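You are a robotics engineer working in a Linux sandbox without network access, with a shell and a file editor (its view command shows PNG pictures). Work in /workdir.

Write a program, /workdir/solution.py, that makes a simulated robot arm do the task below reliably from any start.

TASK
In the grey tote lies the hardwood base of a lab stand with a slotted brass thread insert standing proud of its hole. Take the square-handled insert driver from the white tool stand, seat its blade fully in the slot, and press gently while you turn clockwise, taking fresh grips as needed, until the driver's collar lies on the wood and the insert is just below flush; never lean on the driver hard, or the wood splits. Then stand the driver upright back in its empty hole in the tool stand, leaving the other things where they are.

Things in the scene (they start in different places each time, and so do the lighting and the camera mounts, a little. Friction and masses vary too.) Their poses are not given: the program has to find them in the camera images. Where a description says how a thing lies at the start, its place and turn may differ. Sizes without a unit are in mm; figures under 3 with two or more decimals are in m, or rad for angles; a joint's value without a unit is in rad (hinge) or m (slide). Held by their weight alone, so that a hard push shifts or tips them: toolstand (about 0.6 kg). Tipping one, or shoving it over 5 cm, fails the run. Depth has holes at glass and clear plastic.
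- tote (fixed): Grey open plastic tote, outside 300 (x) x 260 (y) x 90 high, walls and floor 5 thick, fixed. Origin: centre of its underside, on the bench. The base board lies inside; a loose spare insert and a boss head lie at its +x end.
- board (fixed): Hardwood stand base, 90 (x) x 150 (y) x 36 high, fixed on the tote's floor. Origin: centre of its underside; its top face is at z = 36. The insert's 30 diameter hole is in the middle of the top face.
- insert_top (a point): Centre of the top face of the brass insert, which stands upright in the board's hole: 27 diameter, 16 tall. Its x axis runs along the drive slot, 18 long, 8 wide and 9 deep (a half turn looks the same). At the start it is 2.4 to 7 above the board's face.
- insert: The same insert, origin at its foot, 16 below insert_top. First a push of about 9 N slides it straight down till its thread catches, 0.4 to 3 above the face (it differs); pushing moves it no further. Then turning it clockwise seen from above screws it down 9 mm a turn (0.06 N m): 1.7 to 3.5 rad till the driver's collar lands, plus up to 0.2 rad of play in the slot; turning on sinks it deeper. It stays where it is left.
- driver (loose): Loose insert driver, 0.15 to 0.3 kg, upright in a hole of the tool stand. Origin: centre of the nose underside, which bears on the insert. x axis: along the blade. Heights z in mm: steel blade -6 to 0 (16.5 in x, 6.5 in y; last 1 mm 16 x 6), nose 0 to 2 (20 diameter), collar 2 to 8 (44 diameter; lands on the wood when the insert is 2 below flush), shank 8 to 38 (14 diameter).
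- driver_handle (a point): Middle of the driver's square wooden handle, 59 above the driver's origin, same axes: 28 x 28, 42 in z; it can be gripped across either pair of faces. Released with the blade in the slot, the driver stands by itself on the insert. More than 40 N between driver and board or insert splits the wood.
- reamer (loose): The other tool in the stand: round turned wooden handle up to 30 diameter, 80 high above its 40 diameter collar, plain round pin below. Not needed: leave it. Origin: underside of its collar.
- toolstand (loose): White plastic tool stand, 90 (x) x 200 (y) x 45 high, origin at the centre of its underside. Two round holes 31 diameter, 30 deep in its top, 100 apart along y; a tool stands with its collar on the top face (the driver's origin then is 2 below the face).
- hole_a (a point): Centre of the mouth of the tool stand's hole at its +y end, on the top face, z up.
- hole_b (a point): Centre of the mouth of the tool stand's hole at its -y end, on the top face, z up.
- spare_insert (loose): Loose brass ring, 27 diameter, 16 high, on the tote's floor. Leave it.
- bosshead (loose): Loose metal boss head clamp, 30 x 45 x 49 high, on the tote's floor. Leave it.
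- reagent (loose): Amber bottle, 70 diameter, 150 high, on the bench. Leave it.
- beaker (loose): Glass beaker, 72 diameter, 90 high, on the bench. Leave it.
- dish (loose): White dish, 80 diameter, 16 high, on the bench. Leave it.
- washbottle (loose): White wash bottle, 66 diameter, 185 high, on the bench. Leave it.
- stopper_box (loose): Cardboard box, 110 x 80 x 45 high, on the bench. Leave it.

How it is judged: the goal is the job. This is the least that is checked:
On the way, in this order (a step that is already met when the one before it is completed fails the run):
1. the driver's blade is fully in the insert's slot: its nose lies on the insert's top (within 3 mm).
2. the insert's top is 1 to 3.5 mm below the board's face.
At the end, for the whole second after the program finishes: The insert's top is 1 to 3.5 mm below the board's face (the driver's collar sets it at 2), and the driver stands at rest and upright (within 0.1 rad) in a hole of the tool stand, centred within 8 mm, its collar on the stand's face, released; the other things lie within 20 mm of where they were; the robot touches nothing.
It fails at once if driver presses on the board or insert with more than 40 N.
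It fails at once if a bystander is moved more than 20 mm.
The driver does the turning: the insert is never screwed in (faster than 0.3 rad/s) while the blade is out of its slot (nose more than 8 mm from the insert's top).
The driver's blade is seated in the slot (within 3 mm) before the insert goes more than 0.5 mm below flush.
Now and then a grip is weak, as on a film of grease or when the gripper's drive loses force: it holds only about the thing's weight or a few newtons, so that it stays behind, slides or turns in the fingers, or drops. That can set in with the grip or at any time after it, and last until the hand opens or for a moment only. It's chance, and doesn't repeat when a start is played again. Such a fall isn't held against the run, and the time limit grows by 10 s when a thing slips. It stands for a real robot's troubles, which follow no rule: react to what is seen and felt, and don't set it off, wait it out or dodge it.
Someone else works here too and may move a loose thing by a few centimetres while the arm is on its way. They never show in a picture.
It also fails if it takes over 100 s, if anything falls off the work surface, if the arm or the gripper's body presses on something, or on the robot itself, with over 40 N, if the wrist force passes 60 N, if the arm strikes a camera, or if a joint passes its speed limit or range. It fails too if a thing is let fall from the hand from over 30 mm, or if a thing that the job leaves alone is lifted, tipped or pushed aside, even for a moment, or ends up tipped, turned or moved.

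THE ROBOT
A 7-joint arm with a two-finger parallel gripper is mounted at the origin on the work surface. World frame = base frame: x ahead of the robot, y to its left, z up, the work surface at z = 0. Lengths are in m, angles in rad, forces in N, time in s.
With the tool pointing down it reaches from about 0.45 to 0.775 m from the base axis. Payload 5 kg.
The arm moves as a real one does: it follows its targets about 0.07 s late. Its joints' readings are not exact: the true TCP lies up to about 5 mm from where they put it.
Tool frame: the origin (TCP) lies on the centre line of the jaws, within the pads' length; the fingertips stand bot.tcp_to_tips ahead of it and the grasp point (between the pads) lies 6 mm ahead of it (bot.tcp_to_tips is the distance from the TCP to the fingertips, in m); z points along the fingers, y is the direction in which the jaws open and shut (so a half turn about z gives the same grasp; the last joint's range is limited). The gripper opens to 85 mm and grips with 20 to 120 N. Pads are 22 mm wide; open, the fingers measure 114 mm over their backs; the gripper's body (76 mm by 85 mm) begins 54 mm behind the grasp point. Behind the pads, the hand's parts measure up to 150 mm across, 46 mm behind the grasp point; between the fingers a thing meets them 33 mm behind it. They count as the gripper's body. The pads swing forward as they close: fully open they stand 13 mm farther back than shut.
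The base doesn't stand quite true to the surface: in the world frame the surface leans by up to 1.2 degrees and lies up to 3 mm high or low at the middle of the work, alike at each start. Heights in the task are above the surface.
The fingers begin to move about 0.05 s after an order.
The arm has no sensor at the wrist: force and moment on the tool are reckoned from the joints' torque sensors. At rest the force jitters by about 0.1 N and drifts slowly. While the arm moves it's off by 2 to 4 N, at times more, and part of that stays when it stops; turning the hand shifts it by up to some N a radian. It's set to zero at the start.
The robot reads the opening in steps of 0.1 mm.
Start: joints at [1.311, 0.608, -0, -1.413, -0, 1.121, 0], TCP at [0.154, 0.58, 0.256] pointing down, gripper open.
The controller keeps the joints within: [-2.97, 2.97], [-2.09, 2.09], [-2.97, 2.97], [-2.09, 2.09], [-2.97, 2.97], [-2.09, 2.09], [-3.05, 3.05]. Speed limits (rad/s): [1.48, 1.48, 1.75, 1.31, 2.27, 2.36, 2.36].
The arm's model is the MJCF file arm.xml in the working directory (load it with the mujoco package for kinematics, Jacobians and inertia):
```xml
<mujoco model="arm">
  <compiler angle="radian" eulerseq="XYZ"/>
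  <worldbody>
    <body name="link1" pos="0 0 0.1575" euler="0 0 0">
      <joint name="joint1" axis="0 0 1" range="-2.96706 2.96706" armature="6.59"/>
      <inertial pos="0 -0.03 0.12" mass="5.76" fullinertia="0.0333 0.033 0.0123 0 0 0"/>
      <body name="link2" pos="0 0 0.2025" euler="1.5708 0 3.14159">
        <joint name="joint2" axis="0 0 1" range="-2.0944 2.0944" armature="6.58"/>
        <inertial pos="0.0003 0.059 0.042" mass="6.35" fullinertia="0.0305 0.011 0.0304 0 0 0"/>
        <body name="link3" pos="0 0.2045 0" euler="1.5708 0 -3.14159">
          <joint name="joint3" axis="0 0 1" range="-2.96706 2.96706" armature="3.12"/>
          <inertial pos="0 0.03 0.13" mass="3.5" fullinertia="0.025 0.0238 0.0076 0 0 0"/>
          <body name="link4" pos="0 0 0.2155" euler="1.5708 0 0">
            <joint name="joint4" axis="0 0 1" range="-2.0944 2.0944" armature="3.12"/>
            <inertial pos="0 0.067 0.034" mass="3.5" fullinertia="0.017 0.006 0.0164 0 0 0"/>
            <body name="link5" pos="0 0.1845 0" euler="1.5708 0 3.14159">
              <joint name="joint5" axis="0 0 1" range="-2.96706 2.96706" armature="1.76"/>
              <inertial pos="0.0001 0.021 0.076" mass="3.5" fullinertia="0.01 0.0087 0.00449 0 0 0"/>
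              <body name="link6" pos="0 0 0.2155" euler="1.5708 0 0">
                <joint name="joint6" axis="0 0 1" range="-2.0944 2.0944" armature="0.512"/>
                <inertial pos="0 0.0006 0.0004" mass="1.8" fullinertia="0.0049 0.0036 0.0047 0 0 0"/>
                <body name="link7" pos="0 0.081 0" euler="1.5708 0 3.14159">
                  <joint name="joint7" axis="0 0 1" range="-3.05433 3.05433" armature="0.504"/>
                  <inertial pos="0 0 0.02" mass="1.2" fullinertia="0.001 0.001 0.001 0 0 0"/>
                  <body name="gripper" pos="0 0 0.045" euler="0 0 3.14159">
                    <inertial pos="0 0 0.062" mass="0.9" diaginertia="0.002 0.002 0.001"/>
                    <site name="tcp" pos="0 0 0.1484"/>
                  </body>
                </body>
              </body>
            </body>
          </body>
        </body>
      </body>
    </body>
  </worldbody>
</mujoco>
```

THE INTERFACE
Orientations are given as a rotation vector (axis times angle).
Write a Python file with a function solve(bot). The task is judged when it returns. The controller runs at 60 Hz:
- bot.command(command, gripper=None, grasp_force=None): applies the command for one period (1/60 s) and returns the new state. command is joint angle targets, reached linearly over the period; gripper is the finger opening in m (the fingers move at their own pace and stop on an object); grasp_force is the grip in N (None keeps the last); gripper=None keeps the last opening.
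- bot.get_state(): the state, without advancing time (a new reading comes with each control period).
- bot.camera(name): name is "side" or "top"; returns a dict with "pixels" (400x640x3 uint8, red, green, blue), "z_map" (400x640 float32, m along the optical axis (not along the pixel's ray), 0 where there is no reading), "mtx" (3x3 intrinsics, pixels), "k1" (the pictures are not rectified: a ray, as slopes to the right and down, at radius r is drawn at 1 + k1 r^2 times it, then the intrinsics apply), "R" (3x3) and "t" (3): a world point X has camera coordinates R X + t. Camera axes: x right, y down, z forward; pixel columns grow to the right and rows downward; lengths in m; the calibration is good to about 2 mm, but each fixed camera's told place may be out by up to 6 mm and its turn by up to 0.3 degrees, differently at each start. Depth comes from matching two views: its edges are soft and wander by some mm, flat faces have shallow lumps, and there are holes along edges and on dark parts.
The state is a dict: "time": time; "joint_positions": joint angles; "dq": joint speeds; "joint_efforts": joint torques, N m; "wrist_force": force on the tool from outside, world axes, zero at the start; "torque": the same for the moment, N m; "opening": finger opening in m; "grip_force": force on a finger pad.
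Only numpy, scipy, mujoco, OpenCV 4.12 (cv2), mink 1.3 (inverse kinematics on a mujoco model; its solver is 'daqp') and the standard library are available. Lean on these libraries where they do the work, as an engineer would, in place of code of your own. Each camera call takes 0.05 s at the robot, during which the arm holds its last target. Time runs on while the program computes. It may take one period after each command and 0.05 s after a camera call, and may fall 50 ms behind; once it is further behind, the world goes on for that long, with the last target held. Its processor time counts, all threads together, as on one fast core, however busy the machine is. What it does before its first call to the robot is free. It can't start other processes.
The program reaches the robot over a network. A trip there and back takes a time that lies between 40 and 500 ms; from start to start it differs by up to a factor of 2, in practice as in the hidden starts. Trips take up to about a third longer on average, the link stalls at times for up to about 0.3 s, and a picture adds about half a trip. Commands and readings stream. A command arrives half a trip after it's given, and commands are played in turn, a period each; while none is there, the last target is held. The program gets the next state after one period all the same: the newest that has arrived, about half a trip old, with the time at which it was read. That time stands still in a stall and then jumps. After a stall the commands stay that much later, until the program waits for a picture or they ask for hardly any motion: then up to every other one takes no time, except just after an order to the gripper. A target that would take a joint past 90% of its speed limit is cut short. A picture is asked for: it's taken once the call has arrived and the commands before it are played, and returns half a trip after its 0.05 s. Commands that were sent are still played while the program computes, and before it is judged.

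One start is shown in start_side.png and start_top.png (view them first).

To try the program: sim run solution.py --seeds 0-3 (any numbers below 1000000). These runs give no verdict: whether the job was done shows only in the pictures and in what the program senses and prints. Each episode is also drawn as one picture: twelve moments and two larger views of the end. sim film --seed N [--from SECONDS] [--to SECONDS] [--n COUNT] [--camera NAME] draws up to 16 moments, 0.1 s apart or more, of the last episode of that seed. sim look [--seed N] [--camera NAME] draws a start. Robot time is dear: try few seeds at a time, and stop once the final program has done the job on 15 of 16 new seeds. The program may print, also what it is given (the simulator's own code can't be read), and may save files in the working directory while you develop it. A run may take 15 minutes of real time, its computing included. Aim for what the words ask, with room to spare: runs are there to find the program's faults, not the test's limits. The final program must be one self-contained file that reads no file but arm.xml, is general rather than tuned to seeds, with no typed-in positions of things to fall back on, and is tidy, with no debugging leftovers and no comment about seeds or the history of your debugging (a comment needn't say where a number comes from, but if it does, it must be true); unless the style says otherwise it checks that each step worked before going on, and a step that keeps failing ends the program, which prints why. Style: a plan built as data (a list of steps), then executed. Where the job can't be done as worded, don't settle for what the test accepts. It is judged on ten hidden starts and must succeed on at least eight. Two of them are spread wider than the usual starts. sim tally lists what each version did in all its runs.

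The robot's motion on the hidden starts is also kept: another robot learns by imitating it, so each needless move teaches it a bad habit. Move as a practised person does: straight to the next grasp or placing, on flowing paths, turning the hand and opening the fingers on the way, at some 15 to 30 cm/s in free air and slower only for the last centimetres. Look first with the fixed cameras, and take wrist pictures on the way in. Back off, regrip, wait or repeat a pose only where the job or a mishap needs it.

View /workdir/start_side.png

View /workdir/start_top.png

```bash
cd /workdir; ls -la; cat arm.xml | head -50; sim --help; sim run --help; sim look --help; nproc; python -V
```

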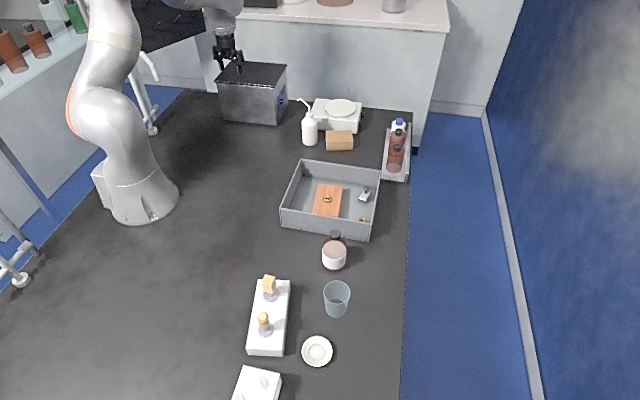

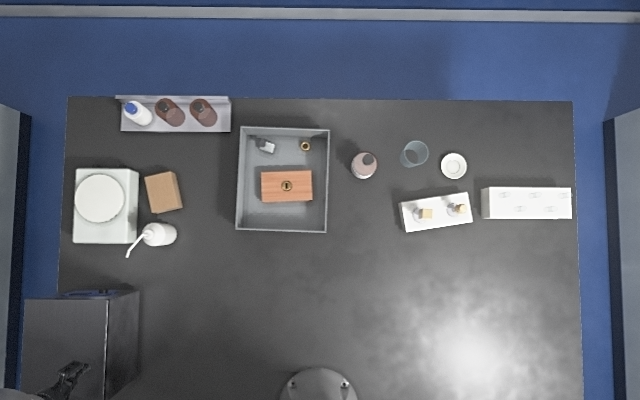

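```text
total 668
drwxr-xr-x  3 agent agent   4096 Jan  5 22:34 .
drwxr-xr-x 23 root  root    4096 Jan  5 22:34 ..
-rw-r--r--  1 agent agent   2247 Jan  1  1970 arm.xml
drwxr-xr-x  2 agent agent   4096 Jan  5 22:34 pics
-rw-r--r--  1 agent agent 365522 Jan  1  1970 start_side.png
-rw-r--r--  1 agent agent 298446 Jan  1  1970 start_top.png
<mujoco model="arm">
  <compiler angle="radian" eulerseq="XYZ"/>
  <worldbody>
    <body name="link1" pos="0 0 0.1575" euler="0 0 0">
      <joint name="joint1" axis="0 0 1" range="-2.96706 2.96706" armature="6.59"/>
      <inertial pos="0 -0.03 0.12" mass="5.76" fullinertia="0.0333 0.033 0.0123 0 0 0"/>
      <body name="link2" pos="0 0 0.2025" euler="1.5708 0 3.14159">
        <joint name="joint2" axis="0 0 1" range="-2.0944 2.0944" armature="6.58"/>
        <inertial pos="0.0003 0.059 0.042" mass="6.35" fullinertia="0.0305 0.011 0.0304 0 0 0"/>
        <body name="link3" pos="0 0.2045 0" euler="1.5708 0 -3.14159">
          <joint name="joint3" axis="0 0 1" range="-2.96706 2.96706" armature="3.12"/>
          <inertial pos="0 0.03 0.13" mass="3.5" fullinertia="0.025 0.0238 0.0076 0 0 0"/>
          <body name="link4" pos="0 0 0.2155" euler="1.5708 0 0">
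            <joint name="joint4" axis="0 0 1" range="-2.0944 2.0944" armature="3.12"/>
            <inertial pos="0 0.067 0.034" mass="3.5" fullinertia="0.017 0.006 0.0164 0 0 0"/>
            <body name="link5" pos="0 0.1845 0" euler="1.5708 0 3.14159">
              <joint name="joint5" axis="0 0 1" range="-2.96706 2.96706" armature="1.76"/>
              <inertial pos="0.0001 0.021 0.076" mass="3.5" fullinertia="0.01 0.0087 0.00449 0 0 0"/>
              <body name="link6" pos="0 0 0.2155" euler="1.5708 0 0">
                <joint name="joint6" axis="0 0 1" range="-2.0944 2.0944" armature="0.512"/>
                <inertial pos="0 0.0006 0.0004" mass="1.8" fullinertia="0.0049 0.0036 0.0047 0 0 0"/>
                <body name="link7" pos="0 0.081 0" euler="1.5708 0 3.14159">
                  <joint name="joint7" axis="0 0 1" range="-3.05433 3.05433" armature="0.504"/>
                  <inertial pos="0 0 0.02" mass="1.2" fullinertia="0.001 0.001 0.001 0 0 0"/>
                  <body name="gripper" pos="0 0 0.045" euler="0 0 3.14159">
                    <inertial pos="0 0 0.062" mass="0.9" diaginertia="0.002 0.002 0.001"/>
                    <site name="tcp" pos="0 0 0.1484"/>
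                  </body>
                </body>
              </body>
            </body>
          </body>
        </body>
      </body>
    </body>
  </worldbody>
</mujoco>usage: sim [-h] {run,look,film,tally} ...

positional arguments:
  {run,look,film,tally}

options:
  -h, --help            show this help message and exit
usage: sim run [-h] [--seeds SEEDS] [--film] program

positional arguments:
  program

options:
  -h, --help     show this help message and exit
  --seeds SEEDS
  --film
usage: sim look [-h] [--seed SEED] [--camera CAMERA]

options:
  -h, --help       show this help message and exit
  --seed SEED
  --camera CAMERA
4
Python 3.13.15
```

```bash
cd /workdir; mkdir -p data; cat > grab.py <<'E'
import numpy as np, pickle, time, os
def solve(bot):
    s=bot.get_state()
    d={'s':s,'f':[]}
    for i in range(3):
        for n in('top','side'):
            c=bot.camera(n); d['f'].append((n,c)); print(n,bot.get_state()['time'])
    print(bot.tcp_to_tips, s, [a for a in dir(bot) if a[0]!='_'])
    for n,c in d['f'][:2]: print(n,c['mtx'],c['k1'],c['R'],-np.array(c['R']).T@c['t'])
    pickle.dump(d,open('data/g_%d.pkl'%(time.time()*1000),'wb'))
E
time sim run grab.py --seeds 0-5; ls data pics
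```

```text
seed 0: ran (2.62 s)
  peaks (forces smoothed over 0.04 s; joint_speed as a share of its limit): {'wrist_N': 0.05, 'joint_speed': 0.0}
  printed:
    top 0.15
    side 0.3917
    top 0.6
    side 0.8167
    top 1.0583
    side 1.25
    0.025 {'time': 0.0, 'joint_positions': array([ 1.31099904e+00,  6.07799545e-01,  1.92284631e-06, -1.41319924e+00,
           -1.39349526e-07,  1.12059823e+00,  1.85095719e-06]), 'dq': array([-9.46928964e-04, -2.66764909e-04, -6.94000370e-04,  1.54499608e-05,
            3.22387773e-04,  1.16905399e-03,  1.12684641e-04]), 'joint_efforts': array([ 5.17339369e-01, -5.79922684e+01, -1.61310930e-01,  2.38318123e+01,
           -6.11478914e-01,  1.14697761e-02,  4.19198553e-02]), 'wrist_force': array([0., 0., 0.]), 'torque': array([-0.00225132, -0.00145624, -0.00338634]), 'grip_force': 0.0, 'opening': 0.08541} ['IKError', 'camera', 'command', 'get_state', 'tcp_to_tips']
    top [[394.94777879   0.         313.90149405]
     [  0.         394.94777879 204.29911617]
     [  0.           0.           1.        ]] -0.003590402050780565 [[-0.00737765 -0.99995071  0.00664494]
     [-0.99307019  0.00654713 -0.11734021]
     [ 0.11729092 -0.00746459 -0.99306954]] [0.49504028 0.0051364  1.21765825]
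    side [[356.4195672    0.         311.6850091 ]
     [  0.         356.4195672  203.97337199]
     [  0.           0.           1.        ]] -0.04494821824789777 [[ 0.97349262  0.22829292  0.01394493]
     [ 0.17365504 -0.69807271 -0.69464985]
     [-0.14884907  0.67865811 -0.71921285]] [ 0.79822579 -0.77192301  0.9011287 ]
seed 1: ran (2.72 s)
  peaks (forces smoothed over 0.04 s; joint_speed as a share of its limit): {'wrist_N': 0.05, 'joint_speed': 0.0}
  printed:
    top 0.1583
    side 0.425
    top 0.6667
    side 0.875
    top 1.1
    side 1.3583
    0.025 {'time': 0.0, 'joint_positions': array([ 1.31100030e+00,  6.07800699e-01,  1.67056758e-07, -1.41320049e+00,
            2.16302945e-07,  1.12060156e+00, -6.37551349e-07]), 'dq': array([-8.30535796e-04,  2.88320646e-05,  8.24574573e-04,  7.04026238e-04,
            4.22300454e-04,  5.64882576e-04,  3.40720073e-04]), 'joint_efforts': array([ 5.23453414e-01, -5.79467741e+01, -1.39440161e-01,  2.38859682e+01,
           -5.70953169e-01,  2.89427747e-02,  4.12075369e-02]), 'wrist_force': array([0., 0., 0.]), 'torque': array([ 0.00334167, -0.0076456 ,  0.00226203]), 'grip_force': 0.0, 'opening': 0.08541} ['IKError', 'camera', 'command', 'get_state', 'tcp_to_tips']
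    top [[394.94777879   0.         313.90149405]
     [  0.         394.94777879 204.29911617]
     [  0.           0.           1.        ]] -0.003590402050780565 [[-0.0200541  -0.99979788  0.00142792]
     [-0.9917503   0.01971179 -0.12666012]
     [ 0.12660637 -0.00395619 -0.99194515]] [0.4773513  0.01580801 1.23851381]
    side [[356.4195672    0.         311.6850091 ]
     [  0.         356.4195672  203.97337199]
     [  0.           0.           1.        ]] -0.04494821824789777 [[ 0.97911473  0.20292889 -0.01241796]
     [ 0.13923804 -0.7138124  -0.68635605]
     [-0.14814557  0.67029226 -0.72715966]] [ 0.79766692 -0.75752612  0.91547482]
seed 2: ran (2.87 s)
  peaks (forces smoothed over 0.04 s; joint_speed as a share of its limit): {'wrist_N': 0.05, 'joint_speed': 0.0}
  printed:
    top 0.25
    side 0.5
    top 0.75
    side 1.0083
    top 1.2667
    side 1.5083
    0.025 {'time': 0.0, 'joint_positions': array([ 1.31100200e+00,  6.07800742e-01,  9.76795623e-07, -1.41319936e+00,
           -1.15346055e-06,  1.12060257e+00,  2.01497854e-07]), 'dq': array([ 3.45194439e-04,  3.46406687e-04,  4.42190594e-04, -5.64822965e-04,
            3.24042931e-04,  1.58751869e-04,  9.46792108e-05]), 'joint_efforts': array([ 5.16518634e-01, -5.79885327e+01, -2.07434990e-01,  2.38313161e+01,
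           -5.99015266e-01,  1.45574095e-02, -7.28942315e-03]), 'wrist_force': array([0., 0., 0.]), 'torque': array([ 0.00084159,  0.00439063, -0.0023913 ]), 'grip_force': 0.0, 'opening': 0.08541} ['IKError', 'camera', 'command', 'get_state', 'tcp_to_tips']
    top [[394.94777879   0.         313.90149405]
     [  0.         394.94777879 204.29911617]
     [  0.           0.           1.        ]] -0.003590402050780565 [[ 0.014287   -0.99940939  0.03125318]
     [-0.9924154  -0.01798984 -0.12160605]
     [ 0.12209647 -0.02927875 -0.99208629]] [0.48873425 0.03278846 1.24384258]
    side [[356.4195672    0.         311.6850091 ]
     [  0.         356.4195672  203.97337199]
     [  0.           0.           1.        ]] -0.04494821824789777 [[ 0.97524769  0.2203178   0.01876195]
     [ 0.17677535 -0.72590043 -0.6646947 ]
     [-0.13282477  0.65155862 -0.74687947]] [ 0.79375066 -0.75349216  0.93717928]
seed 3: ran (2.42 s)
  peaks (forces smoothed over 0.04 s; joint_speed as a share of its limit): {'wrist_N': 0.05, 'joint_speed': 0.0}
  printed:
    top 0.1417
    side 0.325
    top 0.5333
    side 0.7083
    top 0.8833
    side 1.075
    0.025 {'time': 0.0, 'joint_positions': array([ 1.31100077e+00,  6.07800515e-01, -2.80687644e-07, -1.41319950e+00,
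            1.91078547e-06,  1.12060090e+00,  5.98496869e-07]), 'dq': array([-7.02807380e-05,  5.03496989e-04, -1.91883745e-04, -3.79500632e-04,
           -6.15793566e-05, -5.23588117e-04, -9.11885566e-06]), 'joint_efforts': array([ 5.62707207e-01, -5.79691051e+01, -1.83682917e-01,  2.37897683e+01,
           -6.00198034e-01,  4.09634429e-02,  5.07023919e-02]), 'wrist_force': array([0., 0., 0.]), 'torque': array([-0.00222403, -0.0030918 , -0.0047279 ]), 'grip_force': 0.0, 'opening': 0.08541} ['IKError', 'camera', 'command', 'get_state', 'tcp_to_tips']
    top [[394.94777879   0.         313.90149405]
     [  0.         394.94777879 204.29911617]
     [  0.           0.           1.        ]] -0.003590402050780565 [[ 0.02340712 -0.99972067 -0.00326917]
     [-0.99549586 -0.02300745 -0.09197094]
     [ 0.09187004  0.00540722 -0.99575632]] [0.50175518 0.01599497 1.24494602]
    side [[356.4195672    0.         311.6850091 ]
     [  0.         356.4195672  203.97337199]
     [  0.           0.           1.        ]] -0.04494821824789777 [[ 0.97408566  0.22576267  0.01372359]
     [ 0.1737286  -0.70796519 -0.68454632]
     [-0.14482918  0.66919094 -0.72884017]] [ 0.77776742 -0.74806606  0.90153291]
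seed 4: ran (2.29 s)
  peaks (forces smoothed over 0.04 s; joint_speed as a share of its limit): {'wrist_N': 0.05, 'joint_speed': 0.0}
  printed:
    top 0.1333
    side 0.275
    top 0.4583
    side 0.6167
    top 0.7917
    side 0.95
    0.025 {'time': 0.0, 'joint_positions': array([ 1.31100060e+00,  6.07800752e-01,  6.21275057e-07, -1.41319849e+00,
            4.78930118e-07,  1.12060081e+00, -2.13360773e-06]), 'dq': array([-3.81109902e-04, -2.90579543e-04, -4.00221242e-04,  2.03169316e-04,
            2.43691919e-04, -1.98731052e-04, -1.11825845e-05]), 'joint_efforts': array([ 5.32845054e-01, -5.80253515e+01, -2.00308011e-01,  2.38396592e+01,
           -6.20893956e-01,  7.44497298e-02, -1.83104116e-02]), 'wrist_force': array([0., 0., 0.]), 'torque': array([ 0.00878169, -0.00630738,  0.00943053]), 'grip_force': 0.0, 'opening': 0.08541} ['IKError', 'camera', 'command', 'get_state', 'tcp_to_tips']
    top [[394.94777879   0.         313.90149405]
     [  0.         394.94777879 204.29911617]
     [  0.           0.           1.        ]] -0.003590402050780565 [[ 0.01208714 -0.99988058 -0.00962965]
     [-0.99152107 -0.01073888 -0.12950155]
     [ 0.12938268  0.01111331 -0.99153246]] [0.47837747 0.0027213  1.24197366]
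    side [[356.4195672    0.         311.6850091 ]
     [  0.         356.4195672  203.97337199]
     [  0.           0.           1.        ]] -0.04494821824789777 [[ 0.96235738  0.27165387  0.00851102]
     [ 0.20154399 -0.69227775 -0.69291525]
     [-0.18234113  0.66854745 -0.72096881]] [ 0.81317201 -0.78459988  0.93028168]
seed 5: ran (2.54 s)
  peaks (forces smoothed over 0.04 s; joint_speed as a share of its limit): {'wrist_N': 0.05, 'joint_speed': 0.0}
  printed:
    top 0.1167
    side 0.4833
    top 0.6583
    side 0.8417
    top 1.0167
    side 1.2
    0.025 {'time': 0.0, 'joint_positions': array([ 1.31100087e+00,  6.07799417e-01,  2.93907449e-07, -1.41320142e+00,
            7.18097503e-07,  1.12059923e+00, -2.51493123e-06]), 'dq': array([-5.41380808e-04, -6.42675843e-04,  2.07234087e-04,  3.04203629e-06,
            2.89265537e-04, -1.04316739e-03, -4.72664221e-04]), 'joint_efforts': array([ 5.51820612e-01, -5.80364013e+01, -1.58611764e-01,  2.37688275e+01,
           -6.29103510e-01,  3.25897385e-03,  6.04853913e-02]), 'wrist_force': array([0., 0., 0.]), 'torque': array([-0.00074215,  0.00198651,  0.0031844 ]), 'grip_force': 0.0, 'opening': 0.08541} ['IKError', 'camera', 'command', 'get_state', 'tcp_to_tips']
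    top [[394.94777879   0.         313.90149405]
     [  0.         394.94777879 204.29911617]
     [  0.           0.           1.        ]] -0.003590402050780565 [[-0.01633564 -0.99962946  0.02177351]
     [-0.99350798  0.01377592 -0.11292531]
     [ 0.11258352 -0.02347686 -0.99336488]] [0.48738248 0.02760894 1.22960688]
    side [[356.4195672    0.         311.6850091 ]
     [  0.         356.4195672  203.97337199]
     [  0.           0.           1.        ]] -0.04494821824789777 [[ 0.98001862  0.19870161 -0.00901032]
     [ 0.13716697 -0.70793973 -0.69282506]
     [-0.14404421  0.67774553 -0.72104941]] [ 0.78064509 -0.76081169  0.92078709]
6 run
data:
g_1799188527573.pkl
g_1799188527723.pkl
g_1799188527734.pkl
g_1799188527749.pkl
g_1799188531883.pkl
g_1799188532065.pkl

pics:

real	0m10.012s
user	0m0.021s
sys	0m0.004s
```

```bash
cd /workdir; cat > dv.py <<'E'
import numpy as np,pickle,glob,cv2
def load(): return [pickle.load(open(f,'rb')) for f in sorted(glob.glob('data/g_*.pkl'))]
def cloud(c):
    K=np.array(c['mtx']);v,u=np.mgrid[:400,:640]
    x=(u-K[0,2])/K[0,0];y=(v-K[1,2])/K[1,1];a,b=x.copy(),y.copy()
    for _ in range(6):
        s=1+c['k1']*(a*a+b*b);a=x/s;b=y/s
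    z=c['z_map'];P=np.stack([a*z,b*z,z],-1)
    return (P-c['t'])@np.array(c['R'])
def proj(c,X):
    P=np.asarray(X)@np.array(c['R']).T+c['t'];a=P[...,:2]/P[...,2:]
    a=a*(1+c['k1']*(a*a).sum(-1,keepdims=True));K=np.array(c['mtx'])
    return a*[K[0,0],K[1,1]]+K[:2,2]
E
cat > v.py <<'E'
from dv import *
D=load()
cv2.imwrite('a.png',np.vstack([np.hstack([d['f'][0][1]['pixels'] for d in D[i:i+2]]) for i in (0,2,4)])[...,::-1])
r=[]
for k in (0,1):
  c=D[0]['f'][k][1];P=cloud(c);h=cv2.applyColorMap(np.clip((P[...,2]+.02)/.17*255,0,255).astype('u1'),cv2.COLORMAP_TURBO);h[c['z_map']==0]=0
  r.append(cv2.resize(h,None,fx=2,fy=2,interpolation=0))
cv2.imwrite('b.png',np.vstack(r))
E
python v.py
```

View /workdir/a.png

View /workdir/b.png

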